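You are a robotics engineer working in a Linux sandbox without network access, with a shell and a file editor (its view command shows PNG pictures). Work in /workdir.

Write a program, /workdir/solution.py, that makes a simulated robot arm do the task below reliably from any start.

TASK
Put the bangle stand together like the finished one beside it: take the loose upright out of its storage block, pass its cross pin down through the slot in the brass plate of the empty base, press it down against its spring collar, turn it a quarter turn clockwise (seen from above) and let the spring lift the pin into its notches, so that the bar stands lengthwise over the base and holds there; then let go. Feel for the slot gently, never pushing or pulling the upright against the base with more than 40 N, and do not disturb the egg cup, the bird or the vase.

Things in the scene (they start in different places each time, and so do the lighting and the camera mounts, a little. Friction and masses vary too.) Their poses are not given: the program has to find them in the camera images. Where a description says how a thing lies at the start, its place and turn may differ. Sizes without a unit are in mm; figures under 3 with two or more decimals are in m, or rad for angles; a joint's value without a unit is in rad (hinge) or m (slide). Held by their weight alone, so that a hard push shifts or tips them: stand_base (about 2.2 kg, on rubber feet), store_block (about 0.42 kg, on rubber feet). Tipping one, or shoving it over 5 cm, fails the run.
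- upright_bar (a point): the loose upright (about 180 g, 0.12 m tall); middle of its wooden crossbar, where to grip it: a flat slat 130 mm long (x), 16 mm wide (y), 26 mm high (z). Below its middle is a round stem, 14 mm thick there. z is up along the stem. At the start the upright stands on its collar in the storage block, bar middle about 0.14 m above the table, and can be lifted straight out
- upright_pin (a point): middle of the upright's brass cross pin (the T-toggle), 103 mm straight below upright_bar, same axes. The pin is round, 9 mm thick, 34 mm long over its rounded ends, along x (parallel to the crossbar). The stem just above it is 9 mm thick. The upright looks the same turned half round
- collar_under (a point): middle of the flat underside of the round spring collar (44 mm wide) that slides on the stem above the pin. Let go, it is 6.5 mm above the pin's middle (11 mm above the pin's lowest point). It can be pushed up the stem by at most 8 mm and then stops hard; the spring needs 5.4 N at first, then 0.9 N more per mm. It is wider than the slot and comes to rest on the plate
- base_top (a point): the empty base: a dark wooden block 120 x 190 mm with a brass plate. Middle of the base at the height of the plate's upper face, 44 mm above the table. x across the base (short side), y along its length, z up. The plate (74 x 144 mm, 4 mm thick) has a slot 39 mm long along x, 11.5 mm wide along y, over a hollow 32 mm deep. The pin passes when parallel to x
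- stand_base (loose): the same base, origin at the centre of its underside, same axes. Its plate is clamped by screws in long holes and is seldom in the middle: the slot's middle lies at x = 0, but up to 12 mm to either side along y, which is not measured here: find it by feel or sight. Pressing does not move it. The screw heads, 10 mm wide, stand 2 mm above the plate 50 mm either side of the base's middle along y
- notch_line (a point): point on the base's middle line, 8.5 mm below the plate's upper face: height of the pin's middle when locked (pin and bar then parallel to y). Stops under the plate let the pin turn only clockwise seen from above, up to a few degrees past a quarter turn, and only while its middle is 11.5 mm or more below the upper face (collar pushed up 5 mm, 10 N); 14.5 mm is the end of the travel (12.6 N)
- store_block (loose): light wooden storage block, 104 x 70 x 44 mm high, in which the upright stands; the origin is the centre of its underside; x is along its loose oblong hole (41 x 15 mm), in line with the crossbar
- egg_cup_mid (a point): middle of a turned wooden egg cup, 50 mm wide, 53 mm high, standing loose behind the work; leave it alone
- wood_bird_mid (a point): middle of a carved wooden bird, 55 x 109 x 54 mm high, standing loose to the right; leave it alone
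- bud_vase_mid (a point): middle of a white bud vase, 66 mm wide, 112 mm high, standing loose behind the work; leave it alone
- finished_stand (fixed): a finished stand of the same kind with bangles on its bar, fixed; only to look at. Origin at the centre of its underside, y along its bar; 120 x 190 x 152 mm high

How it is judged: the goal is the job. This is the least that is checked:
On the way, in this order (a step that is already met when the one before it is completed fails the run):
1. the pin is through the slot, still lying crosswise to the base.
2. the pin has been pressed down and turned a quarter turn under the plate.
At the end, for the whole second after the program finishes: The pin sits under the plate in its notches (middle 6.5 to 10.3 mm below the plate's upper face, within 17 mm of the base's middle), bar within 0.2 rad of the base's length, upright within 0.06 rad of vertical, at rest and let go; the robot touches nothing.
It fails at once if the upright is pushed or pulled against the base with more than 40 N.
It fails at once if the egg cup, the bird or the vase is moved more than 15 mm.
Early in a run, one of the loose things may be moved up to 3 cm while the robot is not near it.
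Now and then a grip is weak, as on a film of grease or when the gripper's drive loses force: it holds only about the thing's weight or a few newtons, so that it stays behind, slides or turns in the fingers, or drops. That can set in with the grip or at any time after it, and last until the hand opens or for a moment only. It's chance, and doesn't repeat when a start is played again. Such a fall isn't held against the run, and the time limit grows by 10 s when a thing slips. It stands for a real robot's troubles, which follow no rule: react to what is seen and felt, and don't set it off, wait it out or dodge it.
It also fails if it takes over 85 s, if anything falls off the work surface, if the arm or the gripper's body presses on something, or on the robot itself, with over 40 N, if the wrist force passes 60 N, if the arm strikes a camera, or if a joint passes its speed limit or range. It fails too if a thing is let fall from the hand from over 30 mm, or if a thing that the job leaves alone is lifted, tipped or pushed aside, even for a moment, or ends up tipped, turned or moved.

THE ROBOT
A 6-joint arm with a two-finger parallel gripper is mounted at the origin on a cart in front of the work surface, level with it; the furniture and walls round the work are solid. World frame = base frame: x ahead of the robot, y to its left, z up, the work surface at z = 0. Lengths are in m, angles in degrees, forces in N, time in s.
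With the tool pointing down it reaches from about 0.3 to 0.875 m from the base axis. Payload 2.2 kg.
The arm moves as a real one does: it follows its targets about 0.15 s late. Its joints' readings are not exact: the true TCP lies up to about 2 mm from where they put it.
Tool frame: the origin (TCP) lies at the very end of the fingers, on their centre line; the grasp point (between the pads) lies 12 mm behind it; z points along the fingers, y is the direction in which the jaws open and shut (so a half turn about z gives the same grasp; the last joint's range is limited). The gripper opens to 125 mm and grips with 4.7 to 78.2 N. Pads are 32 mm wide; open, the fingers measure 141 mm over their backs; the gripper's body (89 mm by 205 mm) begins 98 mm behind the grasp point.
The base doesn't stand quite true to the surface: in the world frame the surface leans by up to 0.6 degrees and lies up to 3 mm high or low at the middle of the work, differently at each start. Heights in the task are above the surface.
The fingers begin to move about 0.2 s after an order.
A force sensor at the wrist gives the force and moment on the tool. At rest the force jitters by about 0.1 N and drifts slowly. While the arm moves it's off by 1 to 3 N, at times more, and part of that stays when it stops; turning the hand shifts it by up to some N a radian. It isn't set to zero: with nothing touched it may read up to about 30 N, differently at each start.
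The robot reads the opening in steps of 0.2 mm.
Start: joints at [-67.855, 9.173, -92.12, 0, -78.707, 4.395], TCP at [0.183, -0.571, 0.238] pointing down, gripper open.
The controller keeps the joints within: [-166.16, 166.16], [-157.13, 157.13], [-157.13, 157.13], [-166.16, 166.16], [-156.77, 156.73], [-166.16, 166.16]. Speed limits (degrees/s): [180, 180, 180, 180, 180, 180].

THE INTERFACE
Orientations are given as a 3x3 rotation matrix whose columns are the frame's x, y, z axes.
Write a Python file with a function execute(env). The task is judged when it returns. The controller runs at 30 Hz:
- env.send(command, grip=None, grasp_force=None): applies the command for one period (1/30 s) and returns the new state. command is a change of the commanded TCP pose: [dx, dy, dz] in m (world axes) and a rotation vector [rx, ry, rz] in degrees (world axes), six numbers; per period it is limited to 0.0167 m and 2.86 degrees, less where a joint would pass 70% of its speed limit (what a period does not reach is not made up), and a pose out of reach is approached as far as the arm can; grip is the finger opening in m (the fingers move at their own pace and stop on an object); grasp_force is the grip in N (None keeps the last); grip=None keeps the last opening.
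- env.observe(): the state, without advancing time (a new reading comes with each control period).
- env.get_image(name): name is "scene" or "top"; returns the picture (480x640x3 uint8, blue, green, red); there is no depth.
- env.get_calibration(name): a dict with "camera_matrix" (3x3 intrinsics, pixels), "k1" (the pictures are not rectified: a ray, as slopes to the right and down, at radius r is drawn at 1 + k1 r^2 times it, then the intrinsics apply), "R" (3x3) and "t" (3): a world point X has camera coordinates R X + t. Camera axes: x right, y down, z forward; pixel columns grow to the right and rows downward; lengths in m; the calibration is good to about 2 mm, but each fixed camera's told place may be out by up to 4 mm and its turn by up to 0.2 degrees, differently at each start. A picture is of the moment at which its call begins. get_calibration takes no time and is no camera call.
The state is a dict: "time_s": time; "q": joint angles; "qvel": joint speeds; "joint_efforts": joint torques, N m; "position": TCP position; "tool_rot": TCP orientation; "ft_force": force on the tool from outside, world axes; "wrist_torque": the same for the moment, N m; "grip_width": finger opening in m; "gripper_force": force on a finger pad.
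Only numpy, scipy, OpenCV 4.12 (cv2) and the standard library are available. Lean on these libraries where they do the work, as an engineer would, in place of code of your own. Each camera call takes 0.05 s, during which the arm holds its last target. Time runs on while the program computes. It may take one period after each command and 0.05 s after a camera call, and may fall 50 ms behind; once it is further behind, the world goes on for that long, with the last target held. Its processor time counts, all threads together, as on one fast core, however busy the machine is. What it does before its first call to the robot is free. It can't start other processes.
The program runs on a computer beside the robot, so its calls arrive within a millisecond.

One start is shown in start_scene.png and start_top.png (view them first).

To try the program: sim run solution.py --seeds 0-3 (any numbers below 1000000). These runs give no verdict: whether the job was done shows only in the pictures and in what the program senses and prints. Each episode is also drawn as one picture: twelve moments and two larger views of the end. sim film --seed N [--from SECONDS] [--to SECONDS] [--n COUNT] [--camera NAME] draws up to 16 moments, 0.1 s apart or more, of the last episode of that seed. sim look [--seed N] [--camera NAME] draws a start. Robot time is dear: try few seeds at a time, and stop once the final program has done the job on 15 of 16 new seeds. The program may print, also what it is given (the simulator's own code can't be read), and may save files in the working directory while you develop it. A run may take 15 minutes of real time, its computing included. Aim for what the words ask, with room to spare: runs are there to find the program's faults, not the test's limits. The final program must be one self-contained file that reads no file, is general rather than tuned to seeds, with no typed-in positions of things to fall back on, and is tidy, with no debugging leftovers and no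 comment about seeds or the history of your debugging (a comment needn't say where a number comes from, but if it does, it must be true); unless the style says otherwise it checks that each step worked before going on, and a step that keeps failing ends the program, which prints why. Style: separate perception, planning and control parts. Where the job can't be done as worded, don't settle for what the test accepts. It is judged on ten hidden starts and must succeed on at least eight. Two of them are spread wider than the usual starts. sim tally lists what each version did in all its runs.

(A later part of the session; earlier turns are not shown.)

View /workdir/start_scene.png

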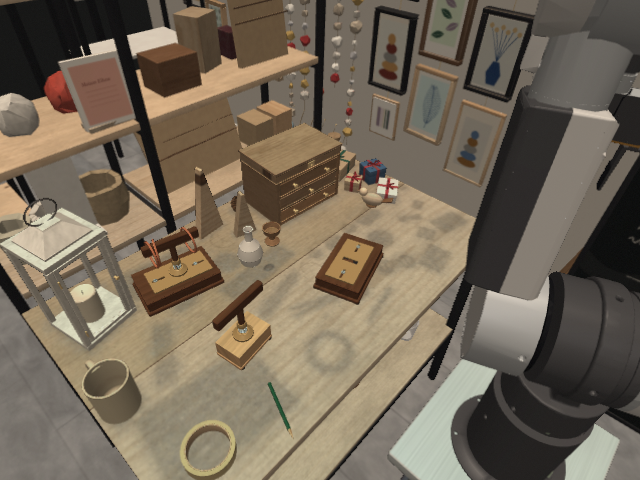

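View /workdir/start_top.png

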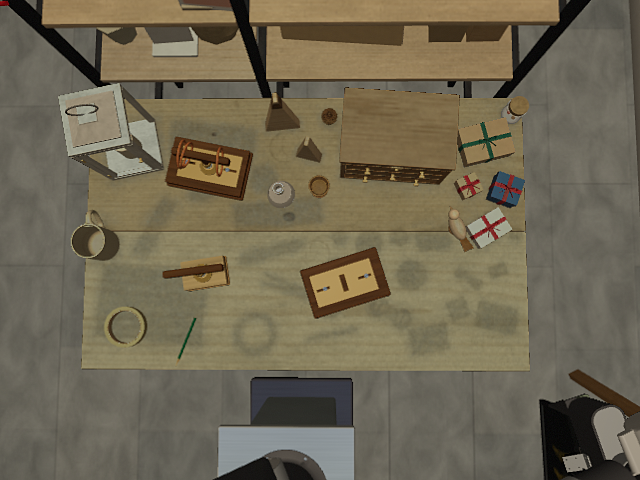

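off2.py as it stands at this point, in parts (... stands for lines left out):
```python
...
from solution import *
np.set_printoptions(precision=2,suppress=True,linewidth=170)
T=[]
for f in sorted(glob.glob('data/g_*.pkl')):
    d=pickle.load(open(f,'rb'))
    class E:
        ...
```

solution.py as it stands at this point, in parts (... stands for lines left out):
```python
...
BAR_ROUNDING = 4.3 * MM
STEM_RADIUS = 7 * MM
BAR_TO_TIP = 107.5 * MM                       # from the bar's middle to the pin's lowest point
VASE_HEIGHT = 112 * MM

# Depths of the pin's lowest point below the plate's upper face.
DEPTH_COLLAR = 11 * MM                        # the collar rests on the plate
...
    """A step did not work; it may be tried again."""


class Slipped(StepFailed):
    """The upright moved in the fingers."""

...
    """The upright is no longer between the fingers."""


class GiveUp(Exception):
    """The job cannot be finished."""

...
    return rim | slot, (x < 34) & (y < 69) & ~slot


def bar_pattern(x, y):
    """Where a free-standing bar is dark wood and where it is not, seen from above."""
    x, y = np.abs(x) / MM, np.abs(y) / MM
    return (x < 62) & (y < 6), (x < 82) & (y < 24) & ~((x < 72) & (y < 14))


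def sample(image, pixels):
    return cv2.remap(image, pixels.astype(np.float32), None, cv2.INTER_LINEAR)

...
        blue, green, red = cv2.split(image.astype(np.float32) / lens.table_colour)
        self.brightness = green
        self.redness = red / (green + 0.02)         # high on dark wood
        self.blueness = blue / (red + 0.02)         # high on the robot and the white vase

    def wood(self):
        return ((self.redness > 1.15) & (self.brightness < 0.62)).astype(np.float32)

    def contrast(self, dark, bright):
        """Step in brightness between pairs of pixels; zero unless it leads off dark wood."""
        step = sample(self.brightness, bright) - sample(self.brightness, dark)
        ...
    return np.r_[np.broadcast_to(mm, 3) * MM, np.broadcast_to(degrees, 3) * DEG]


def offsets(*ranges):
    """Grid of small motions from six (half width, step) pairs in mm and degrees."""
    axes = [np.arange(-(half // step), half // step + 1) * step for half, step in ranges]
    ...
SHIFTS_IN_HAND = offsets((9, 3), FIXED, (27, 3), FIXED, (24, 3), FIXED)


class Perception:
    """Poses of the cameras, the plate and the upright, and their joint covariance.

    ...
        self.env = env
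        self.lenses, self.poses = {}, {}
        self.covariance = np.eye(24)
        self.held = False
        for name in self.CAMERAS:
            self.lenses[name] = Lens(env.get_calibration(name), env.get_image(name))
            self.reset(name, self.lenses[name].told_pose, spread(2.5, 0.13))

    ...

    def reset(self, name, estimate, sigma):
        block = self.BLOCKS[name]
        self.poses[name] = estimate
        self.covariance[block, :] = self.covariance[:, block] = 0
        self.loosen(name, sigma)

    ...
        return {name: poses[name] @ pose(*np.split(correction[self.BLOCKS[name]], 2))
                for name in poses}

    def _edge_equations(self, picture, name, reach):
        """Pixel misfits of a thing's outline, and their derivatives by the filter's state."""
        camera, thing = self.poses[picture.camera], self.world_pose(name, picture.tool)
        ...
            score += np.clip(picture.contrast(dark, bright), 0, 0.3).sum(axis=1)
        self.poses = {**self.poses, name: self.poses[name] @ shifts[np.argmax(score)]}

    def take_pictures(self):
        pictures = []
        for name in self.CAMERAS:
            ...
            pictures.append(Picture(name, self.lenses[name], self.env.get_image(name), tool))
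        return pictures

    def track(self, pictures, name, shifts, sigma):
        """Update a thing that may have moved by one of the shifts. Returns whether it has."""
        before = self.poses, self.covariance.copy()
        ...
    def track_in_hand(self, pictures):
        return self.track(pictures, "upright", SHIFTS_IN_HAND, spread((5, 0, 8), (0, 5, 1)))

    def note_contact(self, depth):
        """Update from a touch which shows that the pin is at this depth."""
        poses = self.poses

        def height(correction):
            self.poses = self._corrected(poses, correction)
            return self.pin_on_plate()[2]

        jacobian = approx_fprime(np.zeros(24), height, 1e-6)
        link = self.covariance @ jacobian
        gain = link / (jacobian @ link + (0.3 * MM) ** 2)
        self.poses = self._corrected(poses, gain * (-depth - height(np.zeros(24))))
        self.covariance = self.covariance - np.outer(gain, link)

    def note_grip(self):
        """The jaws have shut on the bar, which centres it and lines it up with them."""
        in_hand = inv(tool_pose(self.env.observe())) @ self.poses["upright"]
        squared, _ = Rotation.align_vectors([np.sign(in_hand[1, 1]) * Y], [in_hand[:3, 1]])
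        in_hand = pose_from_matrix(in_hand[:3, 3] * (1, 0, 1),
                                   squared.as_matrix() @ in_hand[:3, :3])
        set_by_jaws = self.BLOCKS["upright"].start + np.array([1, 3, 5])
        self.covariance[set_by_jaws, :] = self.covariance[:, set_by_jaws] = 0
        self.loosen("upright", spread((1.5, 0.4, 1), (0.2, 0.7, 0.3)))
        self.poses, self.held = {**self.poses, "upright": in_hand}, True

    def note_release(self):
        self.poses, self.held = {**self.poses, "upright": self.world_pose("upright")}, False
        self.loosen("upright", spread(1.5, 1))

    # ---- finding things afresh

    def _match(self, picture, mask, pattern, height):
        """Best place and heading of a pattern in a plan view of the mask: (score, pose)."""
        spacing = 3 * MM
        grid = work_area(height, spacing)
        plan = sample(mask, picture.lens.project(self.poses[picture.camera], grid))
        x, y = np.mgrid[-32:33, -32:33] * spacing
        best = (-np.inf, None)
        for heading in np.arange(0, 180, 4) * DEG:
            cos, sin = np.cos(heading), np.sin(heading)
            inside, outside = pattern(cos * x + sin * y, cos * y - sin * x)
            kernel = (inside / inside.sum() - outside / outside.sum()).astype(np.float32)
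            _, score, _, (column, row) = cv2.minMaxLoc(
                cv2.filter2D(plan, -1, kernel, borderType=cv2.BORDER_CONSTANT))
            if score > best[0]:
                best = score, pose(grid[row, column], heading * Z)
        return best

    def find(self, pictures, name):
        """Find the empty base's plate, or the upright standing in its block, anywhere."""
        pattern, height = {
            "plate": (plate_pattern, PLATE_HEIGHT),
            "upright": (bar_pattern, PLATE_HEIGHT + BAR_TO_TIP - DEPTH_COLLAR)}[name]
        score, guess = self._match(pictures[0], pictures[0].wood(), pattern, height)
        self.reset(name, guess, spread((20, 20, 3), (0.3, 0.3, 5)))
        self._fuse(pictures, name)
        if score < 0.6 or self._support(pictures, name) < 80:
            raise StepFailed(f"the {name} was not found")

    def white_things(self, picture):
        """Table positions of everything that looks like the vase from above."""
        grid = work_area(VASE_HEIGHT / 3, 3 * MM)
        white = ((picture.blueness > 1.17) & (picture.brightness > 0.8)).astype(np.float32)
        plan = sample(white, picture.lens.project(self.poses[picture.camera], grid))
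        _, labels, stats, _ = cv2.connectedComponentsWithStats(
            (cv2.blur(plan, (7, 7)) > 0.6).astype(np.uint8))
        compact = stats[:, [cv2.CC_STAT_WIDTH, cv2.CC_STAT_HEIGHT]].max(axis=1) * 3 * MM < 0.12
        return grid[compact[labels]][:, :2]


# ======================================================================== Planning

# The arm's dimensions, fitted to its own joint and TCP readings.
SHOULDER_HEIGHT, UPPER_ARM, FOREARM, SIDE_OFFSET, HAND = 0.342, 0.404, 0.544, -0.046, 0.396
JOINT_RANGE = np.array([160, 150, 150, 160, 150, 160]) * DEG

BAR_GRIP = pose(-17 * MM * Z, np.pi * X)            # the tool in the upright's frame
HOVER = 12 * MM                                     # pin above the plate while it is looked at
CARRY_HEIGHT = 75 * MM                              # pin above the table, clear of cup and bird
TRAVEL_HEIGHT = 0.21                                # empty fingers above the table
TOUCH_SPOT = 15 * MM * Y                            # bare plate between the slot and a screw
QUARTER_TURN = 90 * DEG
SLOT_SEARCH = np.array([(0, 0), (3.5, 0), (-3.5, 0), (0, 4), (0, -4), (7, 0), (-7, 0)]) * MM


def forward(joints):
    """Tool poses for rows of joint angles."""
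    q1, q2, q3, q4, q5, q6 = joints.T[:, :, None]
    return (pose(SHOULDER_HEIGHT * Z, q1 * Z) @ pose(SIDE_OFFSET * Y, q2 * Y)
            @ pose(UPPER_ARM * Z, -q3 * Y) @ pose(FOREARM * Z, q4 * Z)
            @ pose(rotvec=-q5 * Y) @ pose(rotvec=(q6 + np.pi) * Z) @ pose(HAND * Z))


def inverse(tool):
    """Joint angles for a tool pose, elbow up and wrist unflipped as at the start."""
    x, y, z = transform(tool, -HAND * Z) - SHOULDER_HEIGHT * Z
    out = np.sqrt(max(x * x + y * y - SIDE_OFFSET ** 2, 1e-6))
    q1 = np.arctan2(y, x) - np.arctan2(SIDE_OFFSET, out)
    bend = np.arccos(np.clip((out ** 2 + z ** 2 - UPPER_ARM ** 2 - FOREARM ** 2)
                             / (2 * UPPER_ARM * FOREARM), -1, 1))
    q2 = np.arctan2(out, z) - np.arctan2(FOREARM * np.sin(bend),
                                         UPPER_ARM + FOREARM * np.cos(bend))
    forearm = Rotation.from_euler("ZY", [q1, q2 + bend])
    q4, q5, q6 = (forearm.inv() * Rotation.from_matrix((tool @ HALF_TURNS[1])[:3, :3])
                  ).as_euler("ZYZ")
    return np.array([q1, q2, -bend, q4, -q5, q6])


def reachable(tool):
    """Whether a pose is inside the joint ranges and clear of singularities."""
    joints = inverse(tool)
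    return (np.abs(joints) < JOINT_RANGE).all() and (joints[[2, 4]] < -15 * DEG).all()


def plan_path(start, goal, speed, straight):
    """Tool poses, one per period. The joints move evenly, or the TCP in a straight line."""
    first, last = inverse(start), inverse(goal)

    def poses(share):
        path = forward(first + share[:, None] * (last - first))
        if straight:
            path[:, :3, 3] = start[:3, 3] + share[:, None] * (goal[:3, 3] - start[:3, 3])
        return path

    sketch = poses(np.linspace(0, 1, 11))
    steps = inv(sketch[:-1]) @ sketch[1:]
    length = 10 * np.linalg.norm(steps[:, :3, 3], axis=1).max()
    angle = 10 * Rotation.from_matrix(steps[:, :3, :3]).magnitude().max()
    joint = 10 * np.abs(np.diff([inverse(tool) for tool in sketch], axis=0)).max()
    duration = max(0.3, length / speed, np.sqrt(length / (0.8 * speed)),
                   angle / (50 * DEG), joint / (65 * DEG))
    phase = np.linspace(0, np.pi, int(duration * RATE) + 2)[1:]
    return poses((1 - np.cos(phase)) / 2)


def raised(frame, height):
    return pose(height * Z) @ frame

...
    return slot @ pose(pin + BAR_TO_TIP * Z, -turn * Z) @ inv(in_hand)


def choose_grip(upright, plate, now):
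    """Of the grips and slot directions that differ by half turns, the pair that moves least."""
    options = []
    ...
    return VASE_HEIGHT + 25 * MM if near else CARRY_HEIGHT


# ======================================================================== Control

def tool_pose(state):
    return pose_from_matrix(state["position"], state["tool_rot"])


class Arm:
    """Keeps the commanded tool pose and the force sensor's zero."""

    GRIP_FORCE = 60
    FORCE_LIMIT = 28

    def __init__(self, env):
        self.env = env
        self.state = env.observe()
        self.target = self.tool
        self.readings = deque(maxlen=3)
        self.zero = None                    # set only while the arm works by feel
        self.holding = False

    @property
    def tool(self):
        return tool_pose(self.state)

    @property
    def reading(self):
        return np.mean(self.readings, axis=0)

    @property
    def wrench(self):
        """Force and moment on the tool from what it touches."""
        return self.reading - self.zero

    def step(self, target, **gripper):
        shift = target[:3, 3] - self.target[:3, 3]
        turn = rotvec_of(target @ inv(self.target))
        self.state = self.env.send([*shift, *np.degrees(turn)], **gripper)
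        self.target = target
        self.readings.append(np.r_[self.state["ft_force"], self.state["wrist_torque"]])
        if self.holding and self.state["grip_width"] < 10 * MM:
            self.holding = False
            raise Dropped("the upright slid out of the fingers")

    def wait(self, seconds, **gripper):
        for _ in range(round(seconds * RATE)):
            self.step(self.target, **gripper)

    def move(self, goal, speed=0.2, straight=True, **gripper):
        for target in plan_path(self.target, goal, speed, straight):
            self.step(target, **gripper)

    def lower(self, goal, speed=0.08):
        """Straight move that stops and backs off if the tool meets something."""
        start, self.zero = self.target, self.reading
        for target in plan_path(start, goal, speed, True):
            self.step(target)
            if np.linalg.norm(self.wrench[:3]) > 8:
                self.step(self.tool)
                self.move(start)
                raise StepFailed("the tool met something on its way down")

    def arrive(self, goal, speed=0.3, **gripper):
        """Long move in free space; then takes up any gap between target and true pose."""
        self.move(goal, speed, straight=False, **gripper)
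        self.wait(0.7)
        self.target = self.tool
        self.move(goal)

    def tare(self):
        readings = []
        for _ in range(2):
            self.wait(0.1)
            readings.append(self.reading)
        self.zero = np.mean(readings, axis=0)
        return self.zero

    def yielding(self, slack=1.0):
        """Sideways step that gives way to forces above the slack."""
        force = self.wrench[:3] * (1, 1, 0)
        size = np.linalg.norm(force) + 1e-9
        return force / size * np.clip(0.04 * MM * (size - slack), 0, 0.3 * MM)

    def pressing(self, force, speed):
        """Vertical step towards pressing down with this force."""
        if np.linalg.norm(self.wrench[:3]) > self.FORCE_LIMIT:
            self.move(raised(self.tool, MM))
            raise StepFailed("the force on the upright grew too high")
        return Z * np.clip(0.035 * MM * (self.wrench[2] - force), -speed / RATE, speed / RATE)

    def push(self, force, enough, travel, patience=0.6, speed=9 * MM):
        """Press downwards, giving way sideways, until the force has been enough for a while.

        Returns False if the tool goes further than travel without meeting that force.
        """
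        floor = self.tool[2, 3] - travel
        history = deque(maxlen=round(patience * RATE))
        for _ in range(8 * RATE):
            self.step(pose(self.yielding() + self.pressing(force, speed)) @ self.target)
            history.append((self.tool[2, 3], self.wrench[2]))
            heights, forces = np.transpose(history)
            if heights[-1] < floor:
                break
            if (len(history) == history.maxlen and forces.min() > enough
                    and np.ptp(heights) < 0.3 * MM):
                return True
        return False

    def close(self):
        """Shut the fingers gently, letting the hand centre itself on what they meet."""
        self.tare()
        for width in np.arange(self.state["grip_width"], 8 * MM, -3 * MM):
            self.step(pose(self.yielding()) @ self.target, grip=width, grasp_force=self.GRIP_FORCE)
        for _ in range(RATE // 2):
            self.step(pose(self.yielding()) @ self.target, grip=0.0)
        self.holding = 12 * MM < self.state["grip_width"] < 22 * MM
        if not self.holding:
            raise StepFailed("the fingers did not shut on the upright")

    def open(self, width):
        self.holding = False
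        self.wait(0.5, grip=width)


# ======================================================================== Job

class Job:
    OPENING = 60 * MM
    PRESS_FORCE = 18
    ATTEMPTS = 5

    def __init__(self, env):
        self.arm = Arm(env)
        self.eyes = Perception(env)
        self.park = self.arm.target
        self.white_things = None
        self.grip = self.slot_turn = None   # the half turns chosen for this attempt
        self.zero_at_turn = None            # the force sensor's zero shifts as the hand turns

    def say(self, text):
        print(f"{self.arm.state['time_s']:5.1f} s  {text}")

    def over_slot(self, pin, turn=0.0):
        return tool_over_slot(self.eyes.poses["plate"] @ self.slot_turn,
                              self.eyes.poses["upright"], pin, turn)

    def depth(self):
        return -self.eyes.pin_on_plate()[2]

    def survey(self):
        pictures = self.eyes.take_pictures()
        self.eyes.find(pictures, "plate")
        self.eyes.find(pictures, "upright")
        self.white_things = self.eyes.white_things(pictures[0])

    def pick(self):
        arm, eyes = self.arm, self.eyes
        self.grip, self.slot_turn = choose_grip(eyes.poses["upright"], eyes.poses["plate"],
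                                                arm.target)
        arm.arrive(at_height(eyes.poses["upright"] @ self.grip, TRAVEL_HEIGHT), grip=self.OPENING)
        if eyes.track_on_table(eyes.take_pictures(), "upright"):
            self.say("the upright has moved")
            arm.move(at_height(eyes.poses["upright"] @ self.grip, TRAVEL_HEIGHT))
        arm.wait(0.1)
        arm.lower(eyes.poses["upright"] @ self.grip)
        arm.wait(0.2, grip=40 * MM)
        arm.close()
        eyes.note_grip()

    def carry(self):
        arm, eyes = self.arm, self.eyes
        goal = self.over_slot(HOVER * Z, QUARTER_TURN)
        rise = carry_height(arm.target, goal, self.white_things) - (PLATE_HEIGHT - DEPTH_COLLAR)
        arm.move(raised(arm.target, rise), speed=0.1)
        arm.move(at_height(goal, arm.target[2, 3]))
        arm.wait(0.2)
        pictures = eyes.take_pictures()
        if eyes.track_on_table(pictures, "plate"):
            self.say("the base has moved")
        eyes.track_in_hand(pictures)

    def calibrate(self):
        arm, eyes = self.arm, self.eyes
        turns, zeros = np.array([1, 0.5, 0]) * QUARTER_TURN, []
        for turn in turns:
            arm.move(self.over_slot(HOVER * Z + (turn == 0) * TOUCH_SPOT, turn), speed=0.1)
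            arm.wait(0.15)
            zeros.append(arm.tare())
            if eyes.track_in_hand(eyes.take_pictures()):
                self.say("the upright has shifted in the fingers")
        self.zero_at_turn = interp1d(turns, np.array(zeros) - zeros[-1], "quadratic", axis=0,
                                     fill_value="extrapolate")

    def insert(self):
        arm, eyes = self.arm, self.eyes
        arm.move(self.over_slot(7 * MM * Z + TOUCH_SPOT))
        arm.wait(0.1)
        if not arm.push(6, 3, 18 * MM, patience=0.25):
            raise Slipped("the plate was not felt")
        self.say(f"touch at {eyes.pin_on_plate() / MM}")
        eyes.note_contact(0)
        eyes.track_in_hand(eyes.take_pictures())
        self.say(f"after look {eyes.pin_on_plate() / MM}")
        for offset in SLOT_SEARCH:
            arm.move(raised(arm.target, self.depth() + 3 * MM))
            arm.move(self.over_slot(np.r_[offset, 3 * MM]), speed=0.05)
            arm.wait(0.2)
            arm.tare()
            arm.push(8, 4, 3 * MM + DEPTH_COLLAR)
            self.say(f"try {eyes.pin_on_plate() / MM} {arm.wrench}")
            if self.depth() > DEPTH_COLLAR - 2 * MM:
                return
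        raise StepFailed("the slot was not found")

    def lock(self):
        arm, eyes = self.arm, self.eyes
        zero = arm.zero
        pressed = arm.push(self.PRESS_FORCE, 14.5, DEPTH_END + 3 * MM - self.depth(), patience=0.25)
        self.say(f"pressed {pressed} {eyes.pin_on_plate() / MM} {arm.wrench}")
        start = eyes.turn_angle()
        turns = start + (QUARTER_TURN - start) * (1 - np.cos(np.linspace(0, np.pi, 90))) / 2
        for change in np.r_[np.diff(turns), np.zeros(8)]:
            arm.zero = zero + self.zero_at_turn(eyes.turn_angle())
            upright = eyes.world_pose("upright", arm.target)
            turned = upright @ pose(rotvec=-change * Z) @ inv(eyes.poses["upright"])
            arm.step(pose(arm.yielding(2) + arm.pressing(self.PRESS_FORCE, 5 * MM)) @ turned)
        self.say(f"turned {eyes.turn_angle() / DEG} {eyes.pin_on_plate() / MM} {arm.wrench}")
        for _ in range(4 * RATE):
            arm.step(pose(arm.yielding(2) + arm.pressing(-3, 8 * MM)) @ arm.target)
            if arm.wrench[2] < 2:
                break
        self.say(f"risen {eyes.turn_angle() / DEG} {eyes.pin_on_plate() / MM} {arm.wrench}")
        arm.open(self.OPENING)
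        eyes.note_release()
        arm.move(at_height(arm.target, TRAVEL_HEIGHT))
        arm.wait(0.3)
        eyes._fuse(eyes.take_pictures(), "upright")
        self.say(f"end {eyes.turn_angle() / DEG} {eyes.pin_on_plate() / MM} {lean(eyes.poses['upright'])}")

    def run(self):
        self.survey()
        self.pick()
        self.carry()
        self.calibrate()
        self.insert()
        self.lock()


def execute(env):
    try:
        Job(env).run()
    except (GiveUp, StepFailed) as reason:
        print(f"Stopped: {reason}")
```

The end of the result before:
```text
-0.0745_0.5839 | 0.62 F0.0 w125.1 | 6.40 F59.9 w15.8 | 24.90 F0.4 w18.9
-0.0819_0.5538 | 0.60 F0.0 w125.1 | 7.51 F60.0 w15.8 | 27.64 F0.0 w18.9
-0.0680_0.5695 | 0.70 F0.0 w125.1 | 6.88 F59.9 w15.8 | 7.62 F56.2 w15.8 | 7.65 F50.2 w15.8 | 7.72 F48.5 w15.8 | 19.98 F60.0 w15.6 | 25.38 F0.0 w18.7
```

```bash
cd /workdir; python3 - <<'E'
s=open('solution.py').read()
def rep(a,b,n=1):
    global s
    assert s.count(a)>=1,a
    s=s.replace(a,b)
def between(a,b,new):
    global s
    i=s.index(a); j=s.index(b,i) if b else len(s); s=s[:i]+new+s[j:]

rep('''VASE_HEIGHT = 112 * MM
''','''UPRIGHT_WEIGHT = 1.8
VASE_HEIGHT = 112 * MM
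''')
between('class Slipped','class GiveUp','''class NeedsRegrip(StepFailed):
    """The upright, supported from below, has slipped in the fingers or will not lock."""


''')
between('def bar_pattern','def sample','''def bar_pattern(x, y):
    """Where a bar, standing or lying, is dark wood and where it is not, seen from above."""
    x, y = np.abs(x) / MM, np.abs(y) / MM
    return (x < 60) & (y < 7), (x < 82) & (y < 26) & ~((x < 71) & (y < 16))


''')
between('    def wood(self)','    def contrast','''        self.wood = ((self.redness > 1.1) & (green < 0.62)).astype(np.float32)
        self.bare = ((self.blueness < 1.15) & (green > 0.7)).astype(np.float32)

''')
rep("# high on the robot and the white vase\n\n","# high on the grey robot\n")
between('def offsets','class Perception','''def offsets(**ranges):
    """Grid of small motions; each axis (x, y, z, rx, ry, rz) takes (half width, step)."""
    axes = [np.arange(-(half // step), half // step + 1) * step for half, step in
            (ranges.get(axis, (0, 1)) for axis in ("x", "y", "z", "rx", "ry", "rz"))]
    grid = np.stack(np.meshgrid(*axes), axis=-1).reshape(-1, 6)
    return pose(grid[:, :3] * MM, grid[:, 3:] * DEG)


# Ways in which a thing may have moved unseen: motions to try (mm, degrees), and the doubt
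# that is left after choosing one.
SHOVED = offsets(x=(39, 3), y=(39, 3), rz=(8, 4)), spread((10, 10, 0), (0, 0, 4))
SLIPPED = offsets(x=(6, 3), z=(27, 3), ry=(18, 3)), spread((4, 0, 8), (0, 4, 1))
JOSTLED = offsets(x=(9, 3), y=(9, 3), z=(9, 3)), spread(5, 5)


''')
rep('''        self.held = False
        for name in self.CAMERAS:''','''        self.held = False
        self.other_wood = {}
        for name in self.CAMERAS:''')
between('    def _edge_equations','    def take_pictures','''    def _outline(self, picture, name):
        """The camera's pose in the thing's frame, and the outline that it sees."""
        camera = inv(self.world_pose(name, picture.tool)) @ self.poses[picture.camera]
        return camera, *np.swapaxes(OUTLINES[name](camera[:3, 3]), 0, 1)

    def _measure(self, picture, name, reach):
        """Per outline sample: pixel misfit, its derivative by the state, and a weight.

        The weight is zero where no edge is found, and negative where the picture shows that
        there is no wood at all.
        """
        camera, points, along, outward = self._outline(picture, name)
        probes = points + np.vstack([np.zeros(3), np.eye(3)])[:, None] * MM
        projected = picture.lens.project(camera, probes)
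        pixels, rate = projected[0], (projected[1:] - projected[0]) / MM
        normals = unit(np.einsum("kni,nk->ni", rate, along))[:, ::-1] * (1, -1)
        gradient = np.einsum("kni,ni->nk", rate, normals)
        side = np.sign((gradient * outward).sum(axis=1, keepdims=True))
        normals, gradient = normals * side, gradient * side
        misfit, found = picture.find_edges(pixels, normals, reach)
        bare = sample(picture.bare, (pixels - 2 * normals)[None])[0]
        foreshortening = np.linalg.norm(np.cross(along, unit(camera[:3, 3])), axis=1)

        jacobian = np.zeros((len(points), 24))
        jacobian[:, self.BLOCKS[name]] = np.c_[gradient, np.cross(points, gradient)]
        points, gradient = transform(inv(camera), points), gradient @ camera[:3, :3]
        jacobian[:, self.BLOCKS[picture.camera]] = -np.c_[gradient, np.cross(points, gradient)]
        return misfit, jacobian, foreshortening * np.where(found, 1, -bare)

    def _measure_all(self, pictures, name, reach):
        return map(np.concatenate, zip(*(self._measure(p, name, reach) for p in pictures)))

    def _fuse(self, pictures, name):
        """Iterated, outlier-proof update from one thing's edges. Returns how many fit."""
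        prior_poses, prior = self.poses, inv(self.covariance)
        correction = np.zeros(24)
        for reach, scale in self.ROUNDS:
            misfit, jacobian, weight = self._measure_all(pictures, name, reach)
            misfit = misfit + jacobian @ correction
            for _ in range(6):
                trust = weight.clip(0) / (1 + ((misfit - jacobian @ correction) / scale) ** 2)
                weighted = jacobian.T * trust / self.EDGE_NOISE ** 2
                information = prior + weighted @ jacobian
                correction = np.linalg.solve(information, weighted @ misfit)
            self.poses = self._corrected(prior_poses, correction)
        self.covariance = inv(information)
        misfit, _, weight = self._measure_all(pictures, name, 2)
        return weight[(np.abs(misfit) < 0.7) | (weight < 0)].sum()

    def _search(self, pictures, name, shifts):
        """Move the estimate by whichever of the shifts fits the pictures best."""
        score = -0.05 * np.linalg.norm(shifts - pose(), axis=(1, 2))
        for picture in pictures:
            camera, *outline = self._outline(picture, name)
            points, along, outward = (part[::2] for part in outline)
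            dark, bright = (picture.lens.project(camera, transform(shifts, points + gap * outward))
                            for gap in (-3 * MM, 3 * MM))
            end_on = unit(camera[:3, 3]) @ shifts[:, :3, :3] @ along.T
            fit = (picture.contrast(dark, bright) / 0.25).clip(0, 1) - sample(picture.bare, dark)
            score += (fit * np.sqrt(1 - end_on ** 2)).sum(axis=1)
        self.poses = {**self.poses, name: self.poses[name] @ shifts[np.argmax(score)]}

    def _try(self, pictures, name, motion=None):
        """Outcome of an update, supposing a motion or none: (support, poses, covariance)."""
        before = self.poses, self.covariance.copy()
        if motion is not None:
            self._search(pictures, name, motion[0])
            self.loosen(name, motion[1])
        outcome = self._fuse(pictures, name), self.poses, self.covariance
        self.poses, self.covariance = before
        return outcome

''')
between('    def track(','    def note_contact','''    def track(self, pictures, name, motion):
        """Update a thing that may have moved in the given way. Returns whether it has."""
        stayed, moved = self._try(pictures, name), self._try(pictures, name, motion)
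        has_moved = moved[0] > 1.1 * max(stayed[0], 0) + 6
        support, self.poses, self.covariance = moved if has_moved else stayed
        if support < 0:
            raise StepFailed(f"the {name} is not where it should be")
        return has_moved

''')
between('    def note_contact','# ======================================================================== Planning','''    def note_contact(self, depth):
        """Update from a touch which shows that the pin is at this depth."""
        poses = self.poses

        def height(correction):
            self.poses = self._corrected(poses, correction)
            return self.pin_on_plate()[2]

        jacobian = approx_fprime(np.zeros(24), height, 1e-6)
        surprise = -depth - height(np.zeros(24))
        if abs(surprise) > MM + 2.5 * np.sqrt(jacobian @ self.covariance @ jacobian):
            self.loosen("upright", np.r_[surprise * Z, 0, 0, 0])
        link = self.covariance @ jacobian
        gain = link / (jacobian @ link + (0.3 * MM) ** 2)
        self.poses = self._corrected(poses, gain * surprise)
        self.covariance = self.covariance - np.outer(gain, link)

    def note_bar_grip(self):
        """The jaws have shut on the bar, which centres it and lines it up with them."""
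        in_hand = inv(tool_pose(self.env.observe())) @ self.poses["upright"]
        squared, _ = Rotation.align_vectors([np.sign(in_hand[1, 1]) * Y], [in_hand[:3, 1]])
        in_hand = pose_from_matrix(in_hand[:3, 3] * (1, 0, 1),
                                   squared.as_matrix() @ in_hand[:3, :3])
        set_by_jaws = self.BLOCKS["upright"].start + np.array([1, 3, 5])
        self.covariance[set_by_jaws, :] = self.covariance[:, set_by_jaws] = 0
        self.loosen("upright", spread((1.5, 0.4, 1), (0.2, 0.7, 0.3)))
        self.poses, self.held = {**self.poses, "upright": in_hand}, True

    def note_stem_grip(self, grip):
        """The jaws have shut on the stem, with the tool at about grip in the upright's frame."""
        self.reset("upright", inv(grip), spread((1, 4, 4), (3, 1, 4)))
        self.held = True

    def note_release(self):
        if self.held:
            self.poses, self.held = {**self.poses, "upright": self.world_pose("upright")}, False
            self.loosen("upright", spread(1, 0.5))

    def note_standing(self, pivot):
        """The free upright stands straight; pivot is its point that is known best."""
        upright = self.poses["upright"]
        straighten, _ = Rotation.align_vectors([Z], [upright[2, :3]])
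        self.poses = {**self.poses, "upright": upright @ pose(
            pivot, straighten.inv().as_rotvec()) @ pose(-pivot)}

    # ---- finding things afresh

    def _matches(self, mask, pattern, height):
        """Best places and headings of a pattern in the top camera's mask: [(score, pose)]."""
        spacing = 3 * MM
        grid = work_area(height, spacing)
        plan = sample(mask, self.lenses["top"].project(self.poses["top"], grid))
        x, y = np.mgrid[-32:33, -32:33] * spacing
        found = []
        for heading in np.arange(0, 180, 4) * DEG:
            cos, sin = np.cos(heading), np.sin(heading)
            inside, outside = pattern(cos * x + sin * y, cos * y - sin * x)
            kernel = (inside / inside.sum() - outside / outside.sum()).astype(np.float32)
            _, score, _, (column, row) = cv2.minMaxLoc(
                cv2.filter2D(plan, -1, kernel, borderType=cv2.BORDER_CONSTANT))
            found.append((score, pose(grid[row, column], heading * Z)))
        peaks = [match for i, match in enumerate(found)
                 if match[0] >= max(found[i - 1][0], found[(i + 1) % len(found)][0])]
        return sorted(peaks, key=lambda match: -match[0])

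    def _footprint(self, picture, frame, half, heights):
        """Image mask of a box centred on a frame."""
        corners = np.array(list(itertools.product((-half[0], half[0]), (-half[1], half[1]),
                                                  heights)))
        pixels = picture.lens.project(self.poses[picture.camera], transform(frame, corners))
        return cv2.fillConvexPoly(np.zeros_like(picture.wood),
                                  cv2.convexHull(pixels.round().astype(np.int32)), 1)

    def _base_wood(self, picture):
        plate = self.poses["plate"]
        return (self._footprint(picture, plate, (64 * MM, 110 * MM), (0, -PLATE_HEIGHT))
                - self._footprint(picture, plate, PLATE_HALF, (0,)))

    def find_start(self):
        """Find the empty base and the upright in its block, and note what other wood there is."""
        pictures = self.take_pictures()
        for name, pattern, height in (
                ("plate", plate_pattern, PLATE_HEIGHT),
                ("upright", bar_pattern, PLATE_HEIGHT + BAR_TO_TIP - DEPTH_COLLAR)):
            score, guess = self._matches(pictures[0].wood, pattern, height)[0]
            self.reset(name, guess, spread((20, 20, 3), (0.3, 0.3, 5)))
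            if score < 0.6 or self._fuse(pictures, name) < 60:
                raise StepFailed(f"the {name} was not found")
        for picture in pictures:
            upright = self._footprint(picture, self.poses["upright"], BAR_HALF + 8 * MM,
                                      (20 * MM, -BAR_TO_TIP))
            rest = picture.wood * (1 - upright) * (1 - self._base_wood(picture))
            self.other_wood[picture.camera] = cv2.dilate(rest, np.ones((3, 3)))

    def _lay_out(self, pictures, masks, bar):
        """Rough pose from a bar seen from above: tries heights, slopes and stem directions."""
        eye = self.poses["top"][:3, 3]
        heights = np.arange(10, 160, 5)[:, None] * MM
        places = eye + (bar[:3, 3] - eye) * (eye[2] - heights) / (eye[2] - bar[2, 3])
        turns = (pose_from_matrix(0 * Z, bar[:3, :3]) @ offsets(ry=(24, 6))[:, None]
                 @ offsets(rx=(175, 10))).reshape(-1, 4, 4)
        guesses = (pose(places)[:, None] @ turns).reshape(-1, 4, 4)
        guesses = guesses[transform(guesses, -BAR_TO_TIP * Z)[:, 0, 2] > 0]
        skeleton = np.vstack([np.linspace(-X, X, 12) * 56 * MM,
                              np.linspace(-22 * Z, -52 * Z, 8) * MM])
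        score = sum(sample(cv2.GaussianBlur(mask, (0, 0), 2), picture.lens.project(
            self.poses[picture.camera], transform(guesses, skeleton))).sum(axis=1)
            for picture, mask in zip(pictures, masks))
        return guesses[np.argmax(score)]

    def find_again(self):
        """Find the upright wherever it now stands or lies."""
        self.note_release()
        pictures = self.take_pictures()
        self.track(pictures, "plate", SHOVED)
        masks = [p.wood * (1 - self.other_wood[p.camera]) * (1 - 0.6 * self._base_wood(p))
                 for p in pictures]
        outcomes = []
        for _, bar in self._matches(masks[0], bar_pattern, 70 * MM)[:4]:
            self.reset("upright", self._lay_out(pictures, masks, bar), spread(8, 8))
            outcomes.append(self._try(pictures, "upright", JOSTLED))
        support, poses, covariance = max(outcomes, key=lambda outcome: outcome[0])
        if support < 60:
            raise StepFailed("the upright was not found")
        self.poses, self.covariance = poses, covariance
        if lean(self.poses["upright"]) < 4 * DEG:
            self.note_standing(0 * Z)


''')
rep("        self.poses[name] = estimate\n","        self.poses = {**self.poses, name: estimate}\n")
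between('BAR_GRIP =','def forward','''BAR_GRIP = pose(-17 * MM * Z, np.pi * X)            # the tool in the upright's frame
HOVER = 12 * MM                                     # pin above the plate while it is looked at
CARRY_HEIGHT = VASE_HEIGHT + 25 * MM                # pin above the table
TRAVEL_HEIGHT = 0.21                                # empty fingers above the table
TOUCH_SPOT = 15 * MM * Y                            # bare plate between the slot and a screw
QUARTER_TURN = 90 * DEG
SLOT_SEARCH = np.array([(0, 0), (3.5, 0), (-3.5, 0), (0, 4), (0, -4), (7, 0), (-7, 0)]) * MM


''')
between('def plan_path','def raised','''def poses_between(start, goal, share, straight):
    """Poses on the way: turning as the joints would, on a line or an arc round the robot."""
    share = share[:, None]
    first, last = inverse(start), inverse(goal)
    path = forward(first + share * (last - first))
    path[:, :3, 3] = start[:3, 3] + share * (goal[:3, 3] - start[:3, 3])
    if not straight:
        first, last = (np.log(complex(*frame[:2, 3])) for frame in (start, goal))
        arc = np.exp(first + share * (last - first))
        path[:, :2, 3] = np.c_[arc.real, arc.imag]
    return path


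def joint_travel(start, goal, straight=True):
    """How far the fastest joint would go at its top rate; infinite if the way is barred."""
    sketch = poses_between(start, goal, np.linspace(0, 1, 11), straight)
    joints = np.array([inverse(tool) for tool in sketch])
    return 10 * np.abs(np.diff(joints, axis=0)).max() if allowed(joints) else np.inf


def plan_path(start, goal, speed, straight=True):
    """Tool poses, one per period, starting and stopping smoothly."""
    travel = joint_travel(start, goal, straight)
    if travel == np.inf:
        raise GiveUp("a move is out of the arm's range")
    sketch = poses_between(start, goal, np.linspace(0, 1, 11), straight)
    steps = inv(sketch[:-1]) @ sketch[1:]
    length = 10 * np.linalg.norm(steps[:, :3, 3], axis=1).max()
    angle = 10 * Rotation.from_matrix(steps[:, :3, :3]).magnitude().max()
    duration = max(0.3, length / speed, np.sqrt(length / (0.8 * speed)),
                   angle / (50 * DEG), travel / (65 * DEG))
    phase = np.linspace(0, np.pi, int(duration * RATE) + 2)[1:]
    return poses_between(start, goal, (1 - np.cos(phase)) / 2, straight)


''')
between('def reachable','def poses_between','''def allowed(joints, margin=0.0):
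    """Whether rows of joint angles are in range and clear of singularities."""
    joints = np.asarray(joints)
    return ((np.abs(joints) < JOINT_RANGE - margin).all()
            and (joints[:, [2, 4]] < -8 * DEG - margin).all())


''')
rep("np.array([160, 150, 150, 160, 150, 160])","np.array([163, 154, 154, 163, 153, 163])")
between('def choose_grip','# ======================================================================== Control','''def choose_bar_grip(upright, plate, now, in_slot):
    """Of the grips and slot directions that differ by half turns, the pair that moves least."""
    options = []
    for grip_turn, slot_turn in itertools.product(HALF_TURNS, repeat=2):
        grip = grip_turn @ BAR_GRIP
        stops = [upright @ grip] + [tool_over_slot(plate @ slot_turn, inv(grip), 0 * Z, turn)
                                    for turn in (QUARTER_TURN, 0)]
        joints = np.array([inverse(tool) for tool in stops])
        gripping, locked, inserting = joints[:, 5]
        same_side = abs(gripping - (locked + inserting) / 2) < QUARTER_TURN
        if allowed(joints, 6 * DEG) and locked > inserting and (same_side or not in_slot):
            options.append((abs(gripping - locked) + 0.3 * abs(gripping - inverse(now)[5]),
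                            grip, slot_turn))
    if not options:
        raise GiveUp("the upright or the base is out of reach")
    return min(options, key=lambda option: option[0])[1:]


def choose_stem_grip(upright, plate, now):
    """Grip on the stem of a lying upright, and slot direction, with which it can be stood up.

    The hand leans over the bar when it grips, so that it still points somewhat downwards once
    the stem is vertical. It should then lean towards the robot, away from the other things.
    """
    if abs(upright[2, 0]) > 0.5 or lean(upright) > 135 * DEG:
        raise GiveUp("the upright lies in a way that it cannot be picked up")
    slant = max(62 * DEG, lean(upright) - 35 * DEG)
    pointing = -np.cos(slant) * Z - np.sin(slant) * np.sign(upright[2, 1]) * Y
    options = []
    for jaws, slot_turn in itertools.product((X, -X), HALF_TURNS):
        grip = pose_from_matrix(-37 * MM * Z + 6 * MM * pointing,
                                np.c_[np.cross(jaws, pointing), jaws, pointing])
        inserting = tool_over_slot(plate @ slot_turn, inv(grip), 0 * Z)
        above = [at_height(tool, TRAVEL_HEIGHT) for tool in (upright @ grip, inserting)]
        if allowed([inverse(tool) for tool in [upright @ grip, inserting] + above], 6 * DEG):
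            travel = joint_travel(now, above[0], straight=False) + joint_travel(*above)
            options.append((travel - 6 * inserting[0, 2], grip, slot_turn))
    if not any(np.isfinite(option[0]) for option in options):
        raise GiveUp("the fallen upright is out of reach")
    return min(options, key=lambda option: option[0])[1:]


''')
between('class Arm:',None,'''class Arm:
    """Keeps the commanded tool pose, the force sensor's zero and the state of the grip."""

    GRIP_FORCE = 60
    FORCE_LIMIT = 28
    FEELING_SPEED = 9 * MM

    def __init__(self, env):
        self.env = env
        self.state = env.observe()
        self.target = self.tool
        self.readings = deque(maxlen=3)
        self.zero = np.zeros(6)
        self.holding = False

    @property
    def tool(self):
        return tool_pose(self.state)

    @property
    def reading(self):
        return np.mean(self.readings, axis=0)

    @property
    def wrench(self):
        """Force and moment on the tool from what it touches."""
        return self.reading - self.zero

    @property
    def grip_is_firm(self):
        return self.state["gripper_force"] > 0.9 * self.GRIP_FORCE

    def step(self, target, **gripper):
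        shift = target[:3, 3] - self.target[:3, 3]
        turn = rotvec_of(target @ inv(self.target))
        self.state = self.env.send([*shift, *np.degrees(turn)], **gripper)
        self.target = target
        self.readings.append(np.r_[self.state["ft_force"], self.state["wrist_torque"]])
        if self.holding and self.state["grip_width"] < 8 * MM:
            self.holding = False
            raise StepFailed("the upright slid out of the fingers")

    def wait(self, seconds, **gripper):
        for _ in range(round(seconds * RATE)):
            self.step(self.target, **gripper)

    def halt(self):
        """Stop at the present height, dropping the lead that the target has over the tool."""
        self.step(at_height(self.target, self.tool[2, 3]))

    def tare(self):
        readings = []
        for _ in range(2):
            self.wait(0.1)
            readings.append(self.reading)
        self.zero = np.mean(readings, axis=0)
        return self.zero

    # ---- moving along paths

    def move(self, goal, speed=0.2, straight=True, **gripper):
        for target in plan_path(self.target, goal, speed, straight):
            self.step(target, **gripper)

    def arrive(self, goal, **gripper):
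        """Long move in free space; then takes up any gap between target and true pose."""
        self.move(goal, 0.3, straight=False, **gripper)
        self.wait(0.7)
        self.target = self.tool
        self.move(goal)

    def lower(self, goal, speed):
        """Straight move that stops and backs off if the tool meets something from below."""
        start, self.zero = self.target, self.reading
        for target in plan_path(start, goal, speed):
            self.step(target)
            if self.wrench[2] > 7:
                self.halt()
                self.move(start)
                raise StepFailed("the tool met something on its way down")

    # ---- moving by feel

    def yielding(self, slack=1.0):
        """Sideways step that gives way to forces above the slack."""
        force = self.wrench[:3] * (1, 1, 0)
        size = np.linalg.norm(force) + 1e-9
        return force / size * np.clip(0.04 * MM * (size - slack), 0, 0.3 * MM)

    def pressing(self, force):
        """Vertical step towards pressing down with this force."""
        if np.linalg.norm(self.wrench[:3]) > self.FORCE_LIMIT:
            self.halt()
            self.wait(0.2)
            raise NeedsRegrip("the force on the upright grew too high")
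        limit = self.FEELING_SPEED / RATE
        return Z * np.clip(0.035 * MM * (self.wrench[2] - force), -limit, limit)

    def touch(self, travel):
        """Go down until something is felt. Returns whether that happened within travel."""
        self.tare()
        floor = self.target[2, 3] - travel
        while self.wrench[2] < 2 and self.target[2, 3] > floor:
            self.step(raised(self.target, -self.FEELING_SPEED / RATE))
        touched = self.wrench[2] >= 2
        self.halt()
        self.wait(0.2)
        return touched

    def push(self, force, enough, travel, patience):
        """Press downwards, giving way sideways, until the tool stands still with enough force.

        Returns False if the tool goes further than travel first.
        """
        floor = self.tool[2, 3] - travel
        history = deque(maxlen=round(patience * RATE))
        for _ in range(8 * RATE):
            self.step(pose(self.yielding() + self.pressing(force)) @ self.target)
            history.append((self.tool[2, 3], self.wrench[2]))
            heights, forces = np.transpose(history)
            if heights[-1] < floor:
                break
            if (len(history) == history.maxlen and forces.min() > enough
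                    and np.ptp(heights) < 0.3 * MM):
                return True
        return False

    def ease_off(self, travel):
        """Rise slowly by up to travel. Returns whether the tool was pushed up all the way."""
        ceiling = self.tool[2, 3] + travel
        for _ in range(4 * RATE):
            if self.wrench[2] < 3 or self.tool[2, 3] > ceiling:
                break
            self.step(pose(self.yielding(2) + self.pressing(0) * 0.6) @ self.target)
        self.halt()
        return self.wrench[2] >= 3 and self.tool[2, 3] > ceiling

    # ---- the fingers

    def close(self):
        """Shut the fingers gently, letting the hand centre itself on what they meet."""
        self.tare()
        for width in np.arange(self.state["grip_width"], 8 * MM, -3 * MM):
            self.step(pose(self.yielding()) @ self.target, grip=width, grasp_force=self.GRIP_FORCE)
        for _ in range(RATE // 2):
            self.step(pose(self.yielding()) @ self.target, grip=0.0)
        self.holding = 10 * MM < self.state["grip_width"] < 24 * MM
        if not self.holding:
            raise StepFailed("the fingers did not shut on the upright")
        self.zero = self.zero - np.r_[UPRIGHT_WEIGHT * Z, 0, 0, 0]

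    def open(self, width):
        self.holding = False
        self.wait(0.5, grip=width)


# ======================================================================== Job

class Job:
    OPENING = 60 * MM
    NARROW_OPENING = 36 * MM
    PRESS_FORCE = 18
    ATTEMPTS = 6

    def __init__(self, env):
        self.arm = Arm(env)
        self.eyes = Perception(env)
        self.park = self.arm.target
        self.grip = None                    # the tool in the upright's frame, as planned
        self.slot_turn = None               # which way round the pin goes into the slot
        self.zero_drift = None              # shift of the force sensor's zero over the turn
        self.overturns = itertools.cycle(np.array([0, 0, 3, -3]) * DEG)

    def say(self, text):
        print(f"{self.arm.state['time_s']:5.1f} s  {text}")

    def over_slot(self, pin, turn=0.0):
        return tool_over_slot(self.eyes.poses["plate"] @ self.slot_turn,
                              self.eyes.poses["upright"], pin, turn)

    def depth(self):
        return -self.eyes.pin_on_plate()[2]

    def check_hold(self, motion=SLIPPED):
        if self.eyes.track(self.eyes.take_pictures(), "upright", motion):
            self.say("the upright has shifted in the fingers")

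    def let_go(self, width):
        self.arm.open(width)
        self.eyes.note_release()

    def survey(self):
        """Look at the table with the arm out of the way."""
        arm = self.arm
        if not self.eyes.other_wood:
            self.eyes.find_start()
            return
        self.let_go(self.OPENING)
        arm.move(at_height(arm.target, max(TRAVEL_HEIGHT, arm.target[2, 3])))
        arm.move(self.park, 0.3, straight=False)
        self.eyes.find_again()

    def pick(self):
        """Grip the bar of the standing upright from above."""
        arm, eyes = self.arm, self.eyes
        self.grip, slot_turn = choose_bar_grip(eyes.poses["upright"], eyes.poses["plate"],
                                               arm.target, eyes.in_slot())
        self.slot_turn = slot_turn
        arm.arrive(at_height(eyes.poses["upright"] @ self.grip, TRAVEL_HEIGHT), grip=self.OPENING)
        if eyes.track(eyes.take_pictures(), "upright", SHOVED):
            self.say("the upright has moved")
            arm.move(at_height(eyes.poses["upright"] @ self.grip, TRAVEL_HEIGHT))
        arm.wait(0.1)
        arm.lower(eyes.poses["upright"] @ self.grip, 0.06)
        arm.wait(0.2, grip=self.NARROW_OPENING)
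        arm.close()
        eyes.note_bar_grip()

    def regrip(self):
        """Let the supported upright settle between the open fingers and take a fresh hold."""
        arm, eyes = self.arm, self.eyes
        arm.ease_off(10 * MM)
        self.check_hold()
        self.let_go(self.NARROW_OPENING)
        eyes.note_standing(-BAR_TO_TIP * Z)
        eyes.track(eyes.take_pictures(), "upright", JOSTLED)
        eyes.note_standing(-BAR_TO_TIP * Z)
        arm.move(eyes.poses["upright"] @ self.grip, 0.05)
        arm.close()
        eyes.note_bar_grip()

    def lift(self):
        """Take the upright's weight while its pin is still in the hole, then lift it clear."""
        arm = self.arm
        start = arm.target
        arm.move(raised(start, 8 * MM))
        arm.wait(0.1)
        if not arm.grip_is_firm and not self.eyes.in_slot():
            arm.move(start, 0.03)
            raise NeedsRegrip("the grip is weak")

    def carry(self):
        """Bring the upright over the base, clear of the other things, and look at both."""
        arm, eyes = self.arm, self.eyes
        # A slip is seen best with the bar side-on to the scene camera.
        goal = min((self.over_slot(35 * MM * Z, turn) for turn in (QUARTER_TURN, 50 * DEG)),
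                   key=lambda tool: abs(tool[:3, 0] @ (eyes.poses["scene"] - tool)[:3, 3]))
        far = np.linalg.norm((goal - arm.target)[:2, 3]) > 50 * MM
        height = goal[2, 3] + far * (CARRY_HEIGHT - PLATE_HEIGHT - 35 * MM)
        arm.move(at_height(arm.target, height))
        arm.move(at_height(goal, height))
        arm.move(goal)
        arm.wait(0.2)
        pictures = eyes.take_pictures()
        if eyes.track(pictures, "plate", SHOVED):
            self.say("the base has moved")
        if eyes.track(pictures, "upright", SLIPPED):
            self.say("the upright has shifted in the fingers")

    def calibrate(self):
        """Look at the held upright over the range of the turn, just above the plate.

        This tells its offset in the hand from the cameras' errors, and shows how the force
        sensor's zero shifts as the hand turns.
        """
        arm = self.arm
        arm.lower(raised(arm.target, HOVER + self.depth()), 0.03)
        turns, zeros = np.array([1, 0.5, 0]) * QUARTER_TURN, []
        for turn in turns:
            arm.move(self.over_slot(HOVER * Z + (turn == 0) * TOUCH_SPOT, turn), 0.1)
            arm.wait(0.15)
            zeros.append(arm.tare())
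            self.check_hold()
        self.zero_drift = interp1d(turns, zeros, "quadratic", axis=0, fill_value="extrapolate")

    def insert(self, motion=SLIPPED):
        """Touch the plate to learn its height, then feel the pin down through the slot."""
        arm, eyes = self.arm, self.eyes
        arm.move(self.over_slot(8 * MM * Z + TOUCH_SPOT), 0.05)
        arm.wait(0.1)
        if not arm.touch(18 * MM):
            raise NeedsRegrip("the plate was not felt")
        eyes.note_contact(0)
        self.check_hold(motion)
        for offset in SLOT_SEARCH:
            arm.move(raised(arm.target, self.depth() + 3 * MM))
            arm.move(self.over_slot(np.r_[offset, 3 * MM]), 0.05)
            arm.wait(0.2)
            arm.tare()
            arm.push(8, 4, 3 * MM + DEPTH_COLLAR, patience=0.6)
            if self.depth() > DEPTH_COLLAR - 2 * MM:
                self.say("the pin is through the slot")
                return
        raise StepFailed("the slot was not found")

    def lock(self):
        """Press to the end of the collar's travel, turn, and let the pin rise into its notches."""
        arm, eyes = self.arm, self.eyes
        start = eyes.turn_angle()
        zero = arm.zero - self.zero_drift(start)
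        if not arm.push(self.PRESS_FORCE, 14.5, DEPTH_END + 3 * MM - self.depth(), patience=0.25):
            raise NeedsRegrip("the upright slipped while it was pressed")
        if self.depth() < DEPTH_TURN:
            raise NeedsRegrip("the upright did not go down far enough to turn")
        eyes.note_contact(DEPTH_END)

        angle, width = QUARTER_TURN + next(self.overturns) - start, arm.state["grip_width"]
        phase = np.linspace(0, np.pi, 15 + int(abs(angle) / (36 * DEG) * RATE))
        for change in np.r_[np.diff(-np.cos(phase)) * angle / 2, np.zeros(8)]:
            arm.zero = zero + self.zero_drift(eyes.turn_angle())
            turned = (eyes.world_pose("upright", arm.target) @ pose(rotvec=-change * Z)
                      @ inv(eyes.poses["upright"]))
            arm.step(pose(arm.yielding(2) + arm.pressing(self.PRESS_FORCE)) @ turned)
            if self.depth() > DEPTH_END + 2 * MM or arm.state["grip_width"] > width + 2 * MM:
                raise NeedsRegrip("the upright slipped while it was turned")
            if abs(arm.wrench[5]) > 0.6:
                raise NeedsRegrip("the turn is blocked")

        # Outside the notches the pin would stop rising at DEPTH_TURN and take the spring's load.
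        if not arm.ease_off(self.depth() - DEPTH_LOCKED - 1.3 * MM):
            raise NeedsRegrip("the pin did not rise into its notches")
        self.say("the pin has risen into its notches")

    def finish(self):
        """Let go, withdraw, and see that the upright stands locked."""
        arm, eyes = self.arm, self.eyes
        self.let_go(self.OPENING)
        arm.move(at_height(arm.target, TRAVEL_HEIGHT))
        arm.wait(0.3)
        eyes.track(eyes.take_pictures(), "upright", JOSTLED)
        if not (eyes.in_slot() and abs(eyes.turn_angle() - QUARTER_TURN) < 0.12
                and lean(eyes.poses["upright"]) < 0.05):
            raise StepFailed("the upright does not stand locked")

    def stand_up(self):
        """Pick the fallen upright up by its stem and stand it in the slot."""
        arm, eyes = self.arm, self.eyes
        self.say("the upright has fallen over")
        grip, self.slot_turn = choose_stem_grip(eyes.poses["upright"], eyes.poses["plate"],
                                                arm.target)
        tool = eyes.poses["upright"] @ grip
        arm.arrive(at_height(tool, TRAVEL_HEIGHT), grip=self.NARROW_OPENING)
        arm.lower(raised(tool, 12 * MM), 0.07)
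        arm.wait(0.2)
        if arm.touch(15 * MM):
            arm.move(raised(arm.target, 2 * MM))
        grip = inv(eyes.poses["upright"]) @ arm.target
        arm.close()
        eyes.note_stem_grip(grip)
        try:
            arm.move(at_height(arm.target, TRAVEL_HEIGHT))
            arm.move(at_height(self.over_slot(TOUCH_SPOT), TRAVEL_HEIGHT))
            for height in (35 * MM, HOVER + 3 * MM):
                arm.move(self.over_slot(height * Z + TOUCH_SPOT), 0.1)
                arm.wait(0.3)
                self.check_hold(JOSTLED)
            self.insert(JOSTLED)
        except StepFailed as failure:
            if arm.holding:
                raise GiveUp(f"the fallen upright could not be stood up: {failure}") from failure
            raise
        self.let_go(self.NARROW_OPENING)
        eyes.note_standing(-BAR_TO_TIP * Z)
        arm.move(arm.target @ pose(-70 * MM * Z))
        arm.move(at_height(arm.target, TRAVEL_HEIGHT))
        self.zero_drift = None

    def assemble(self, regrip):
        """Carry on from whatever state the job is in."""
        if regrip and self.arm.holding:
            self.regrip()
        if not self.arm.holding:
            self.survey()
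            if lean(self.eyes.poses["upright"]) > 35 * DEG:
                self.stand_up()
            self.pick()
        if not self.eyes.in_slot() or self.zero_drift is None:
            self.lift()
            self.carry()
            self.calibrate()
            self.insert()
        self.lock()
        self.finish()

    def run(self):
        failure = None
        for _ in range(self.ATTEMPTS):
            try:
                self.assemble(regrip=isinstance(failure, NeedsRegrip))
                self.say("the stand is put together")
                return
            except StepFailed as error:
                failure = error
                self.say(failure)
        raise GiveUp(f"no attempts are left; the last one failed because {failure}")


def execute(env):
    try:
        Job(env).run()
    except GiveUp as reason:
        print(f"Stopped: {reason}")
''')
open('solution.py','w').write(s)
E
cat > devtail.py <<'E'

import pickle as _pk, os as _os, traceback as _tb
np.set_printoptions(precision=2,suppress=True,linewidth=170)
_exec=execute
_SN=[]; _R=[None]; VERBOSE=True; HOOK=None
class _Rec:
    def __init__(s,env): s.e=env; s.log=[]; s.pics=[]; s.cal={}
    def send(s,c,**k):
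        if HOOK: c,k=HOOK(s,c,k)
        st=s.e.send(c,**k); s.log.append((st,c,k)); return st
    def observe(s): return s.e.observe()
    def get_image(s,n):
        st=s.e.observe(); im=s.e.get_image(n); s.pics.append((n,st,im)); return im
    def get_calibration(s,n): s.cal[n]=s.e.get_calibration(n); return s.cal[n]
_try0=Perception._try; _trk=Perception.track; _S=[]; _fa=Perception.find_again
def _try(s,*a):
    r=_try0(s,*a); _S.append(round(float(r[0]))); return r
def _track(s,p,n,m):
    _S.clear(); b=s.poses[n]; kind=[k for k in('SHOVED','SLIPPED','JOSTLED') if globals()[k] is m]
    _SN.append((len(_R[0].pics)-2,n,kind[0] if kind else '',dict(s.poses),s.covariance.copy(),s.held))
    try: return _trk(s,p,n,m)
    finally:
        d=inv(b)@s.poses[n]
        if VERBOSE: print('        [%.1f %s sup %s d %s %s pin %s]'%(s.env.observe()['time_s'],n,_S,d[:3,3]/MM,rotvec_of(d)/DEG,s.pin_on_plate()/MM))
def _find(s):
    try: _fa(s)
    finally: print('        [find',_S,s.poses['upright'][:3,3]/MM,'lean %.1f slope %.2f]'%(lean(s.poses['upright'])/DEG,s.poses['upright'][2,0]))
Perception._try=_try; Perception.track=_track; Perception.find_again=_find
PHASE=['',0]
def _wrap(n):
    f=getattr(Job,n)
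    def g(s,*a,**k):
        PHASE[:]=[n,len(_R[0].log)]
        return f(s,*a,**k)
    setattr(Job,n,g)
for _n in 'survey pick regrip lift carry calibrate insert lock finish stand_up'.split(): _wrap(_n)
_say=Job.say
Job.say=lambda s,t:_say(s,'%s   pin %s turn %.1f lean %.1f F %s'%(t,s.eyes.pin_on_plate()/MM,s.eyes.turn_angle()/DEG,lean(s.eyes.world_pose('upright'))/DEG,s.arm.wrench[:3]) if 'upright' in s.eyes.poses else t)
def execute(env):
    r=_R[0]=_Rec(env)
    try: _exec(r)
    except Exception: print(_tb.format_exc())
    finally:
        key='%.4f'%r.cal['top']['t'][0]+'_%.4f'%r.cal['top']['t'][1]+globals().get('SUFFIX','')
        last=-9; s=''
        for st,c,k in r.log:
            if abs(st['gripper_force']-last)>4: last=st['gripper_force']; s+=' %.1f:F%.0f/w%.0f'%(st['time_s'],last,st['grip_width']*1e3)
        print('key',key,s[:400]); _pk.dump((r.log,r.pics,r.cal,_SN),open('/workdir/data/s_%s.pkl'%key,'wb'))
E
cat > off2.py <<'E'
import pickle,glob,time,numpy as np
from solution import *
np.set_printoptions(precision=2,suppress=True,linewidth=170)
for f in sorted(glob.glob('data/g_*.pkl')):
    d=pickle.load(open(f,'rb'))
    class E:
        def get_calibration(s,n): return d[n+'_cal']
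        def get_image(s,n): return d[n]
        def observe(s): return d['state']
    P=Perception(E()); P.find_start(); a=P.poses['upright']; p=P.take_pictures()
    print([round(m[0],2) for m in P._matches(p[0].wood,bar_pattern,.14)[:3]],[round(m[0],2) for m in P._matches(p[0].wood,plate_pattern,.044)[:3]],end=' ')
    t=time.process_time(); P.find_again(); dd=inv(a)@P.poses['upright']; print(a[:3,3]/MM,dd[:3,3]/MM,rotvec_of(dd)/DEG,round(time.process_time()-t,2))
    choose_bar_grip(a,P.poses['plate'],tool_pose(d['state']),False)
E
python3 off2.py
```

```text
[0.98, 0.92, 0.81] [0.97, 0.62, 0.31] [537.84  68.27 141.71] [0.13 0.12 0.48] [-0.03  0.05  0.13] 4.54
[0.99, 0.92, 0.88] [0.95, 0.62, 0.35] [ 623.02 -102.63  141.11] [348.05 -18.57 -89.74] [149.67 -34.65  -7.54] 3.9
[0.98, 0.9, 0.8] [0.97, 0.34, 0.31] [566.27 248.7  141.2 ] [-0.29  0.03  0.37] [ 0.03 -0.01 -0.34] 3.39
[0.98, 0.81, 0.41] [0.96, 0.3, 0.29] [ 547.   -218.24  140.73] [-0.01  0.27  0.24] [0.01 0.04 0.05] 2.78
[0.98, 0.92, 0.8] [0.96, 0.3, 0.27] [518.86 150.29 143.8 ] [-0.01  0.25  0.37] [0.   0.09 0.21] 3.82
[0.97, 0.93, 0.81] [0.95, 0.31, 0.3] [ 447.69 -169.7   143.48] [0.37 0.35 0.58] [-0.03 -0.05 -0.01] 2.97
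[0.95, 0.91, 0.88] [0.96, 0.3, 0.29] [ 446.6  -116.12  141.48] [-0.07  0.19  0.38] [0.05 0.03 0.03] 2.77
[0.99, 0.92, 0.8] [0.93, 0.35, 0.35] [560.76 -99.56 141.65] [0.23 0.02 1.55] [0.01 0.   0.01] 4.23
```

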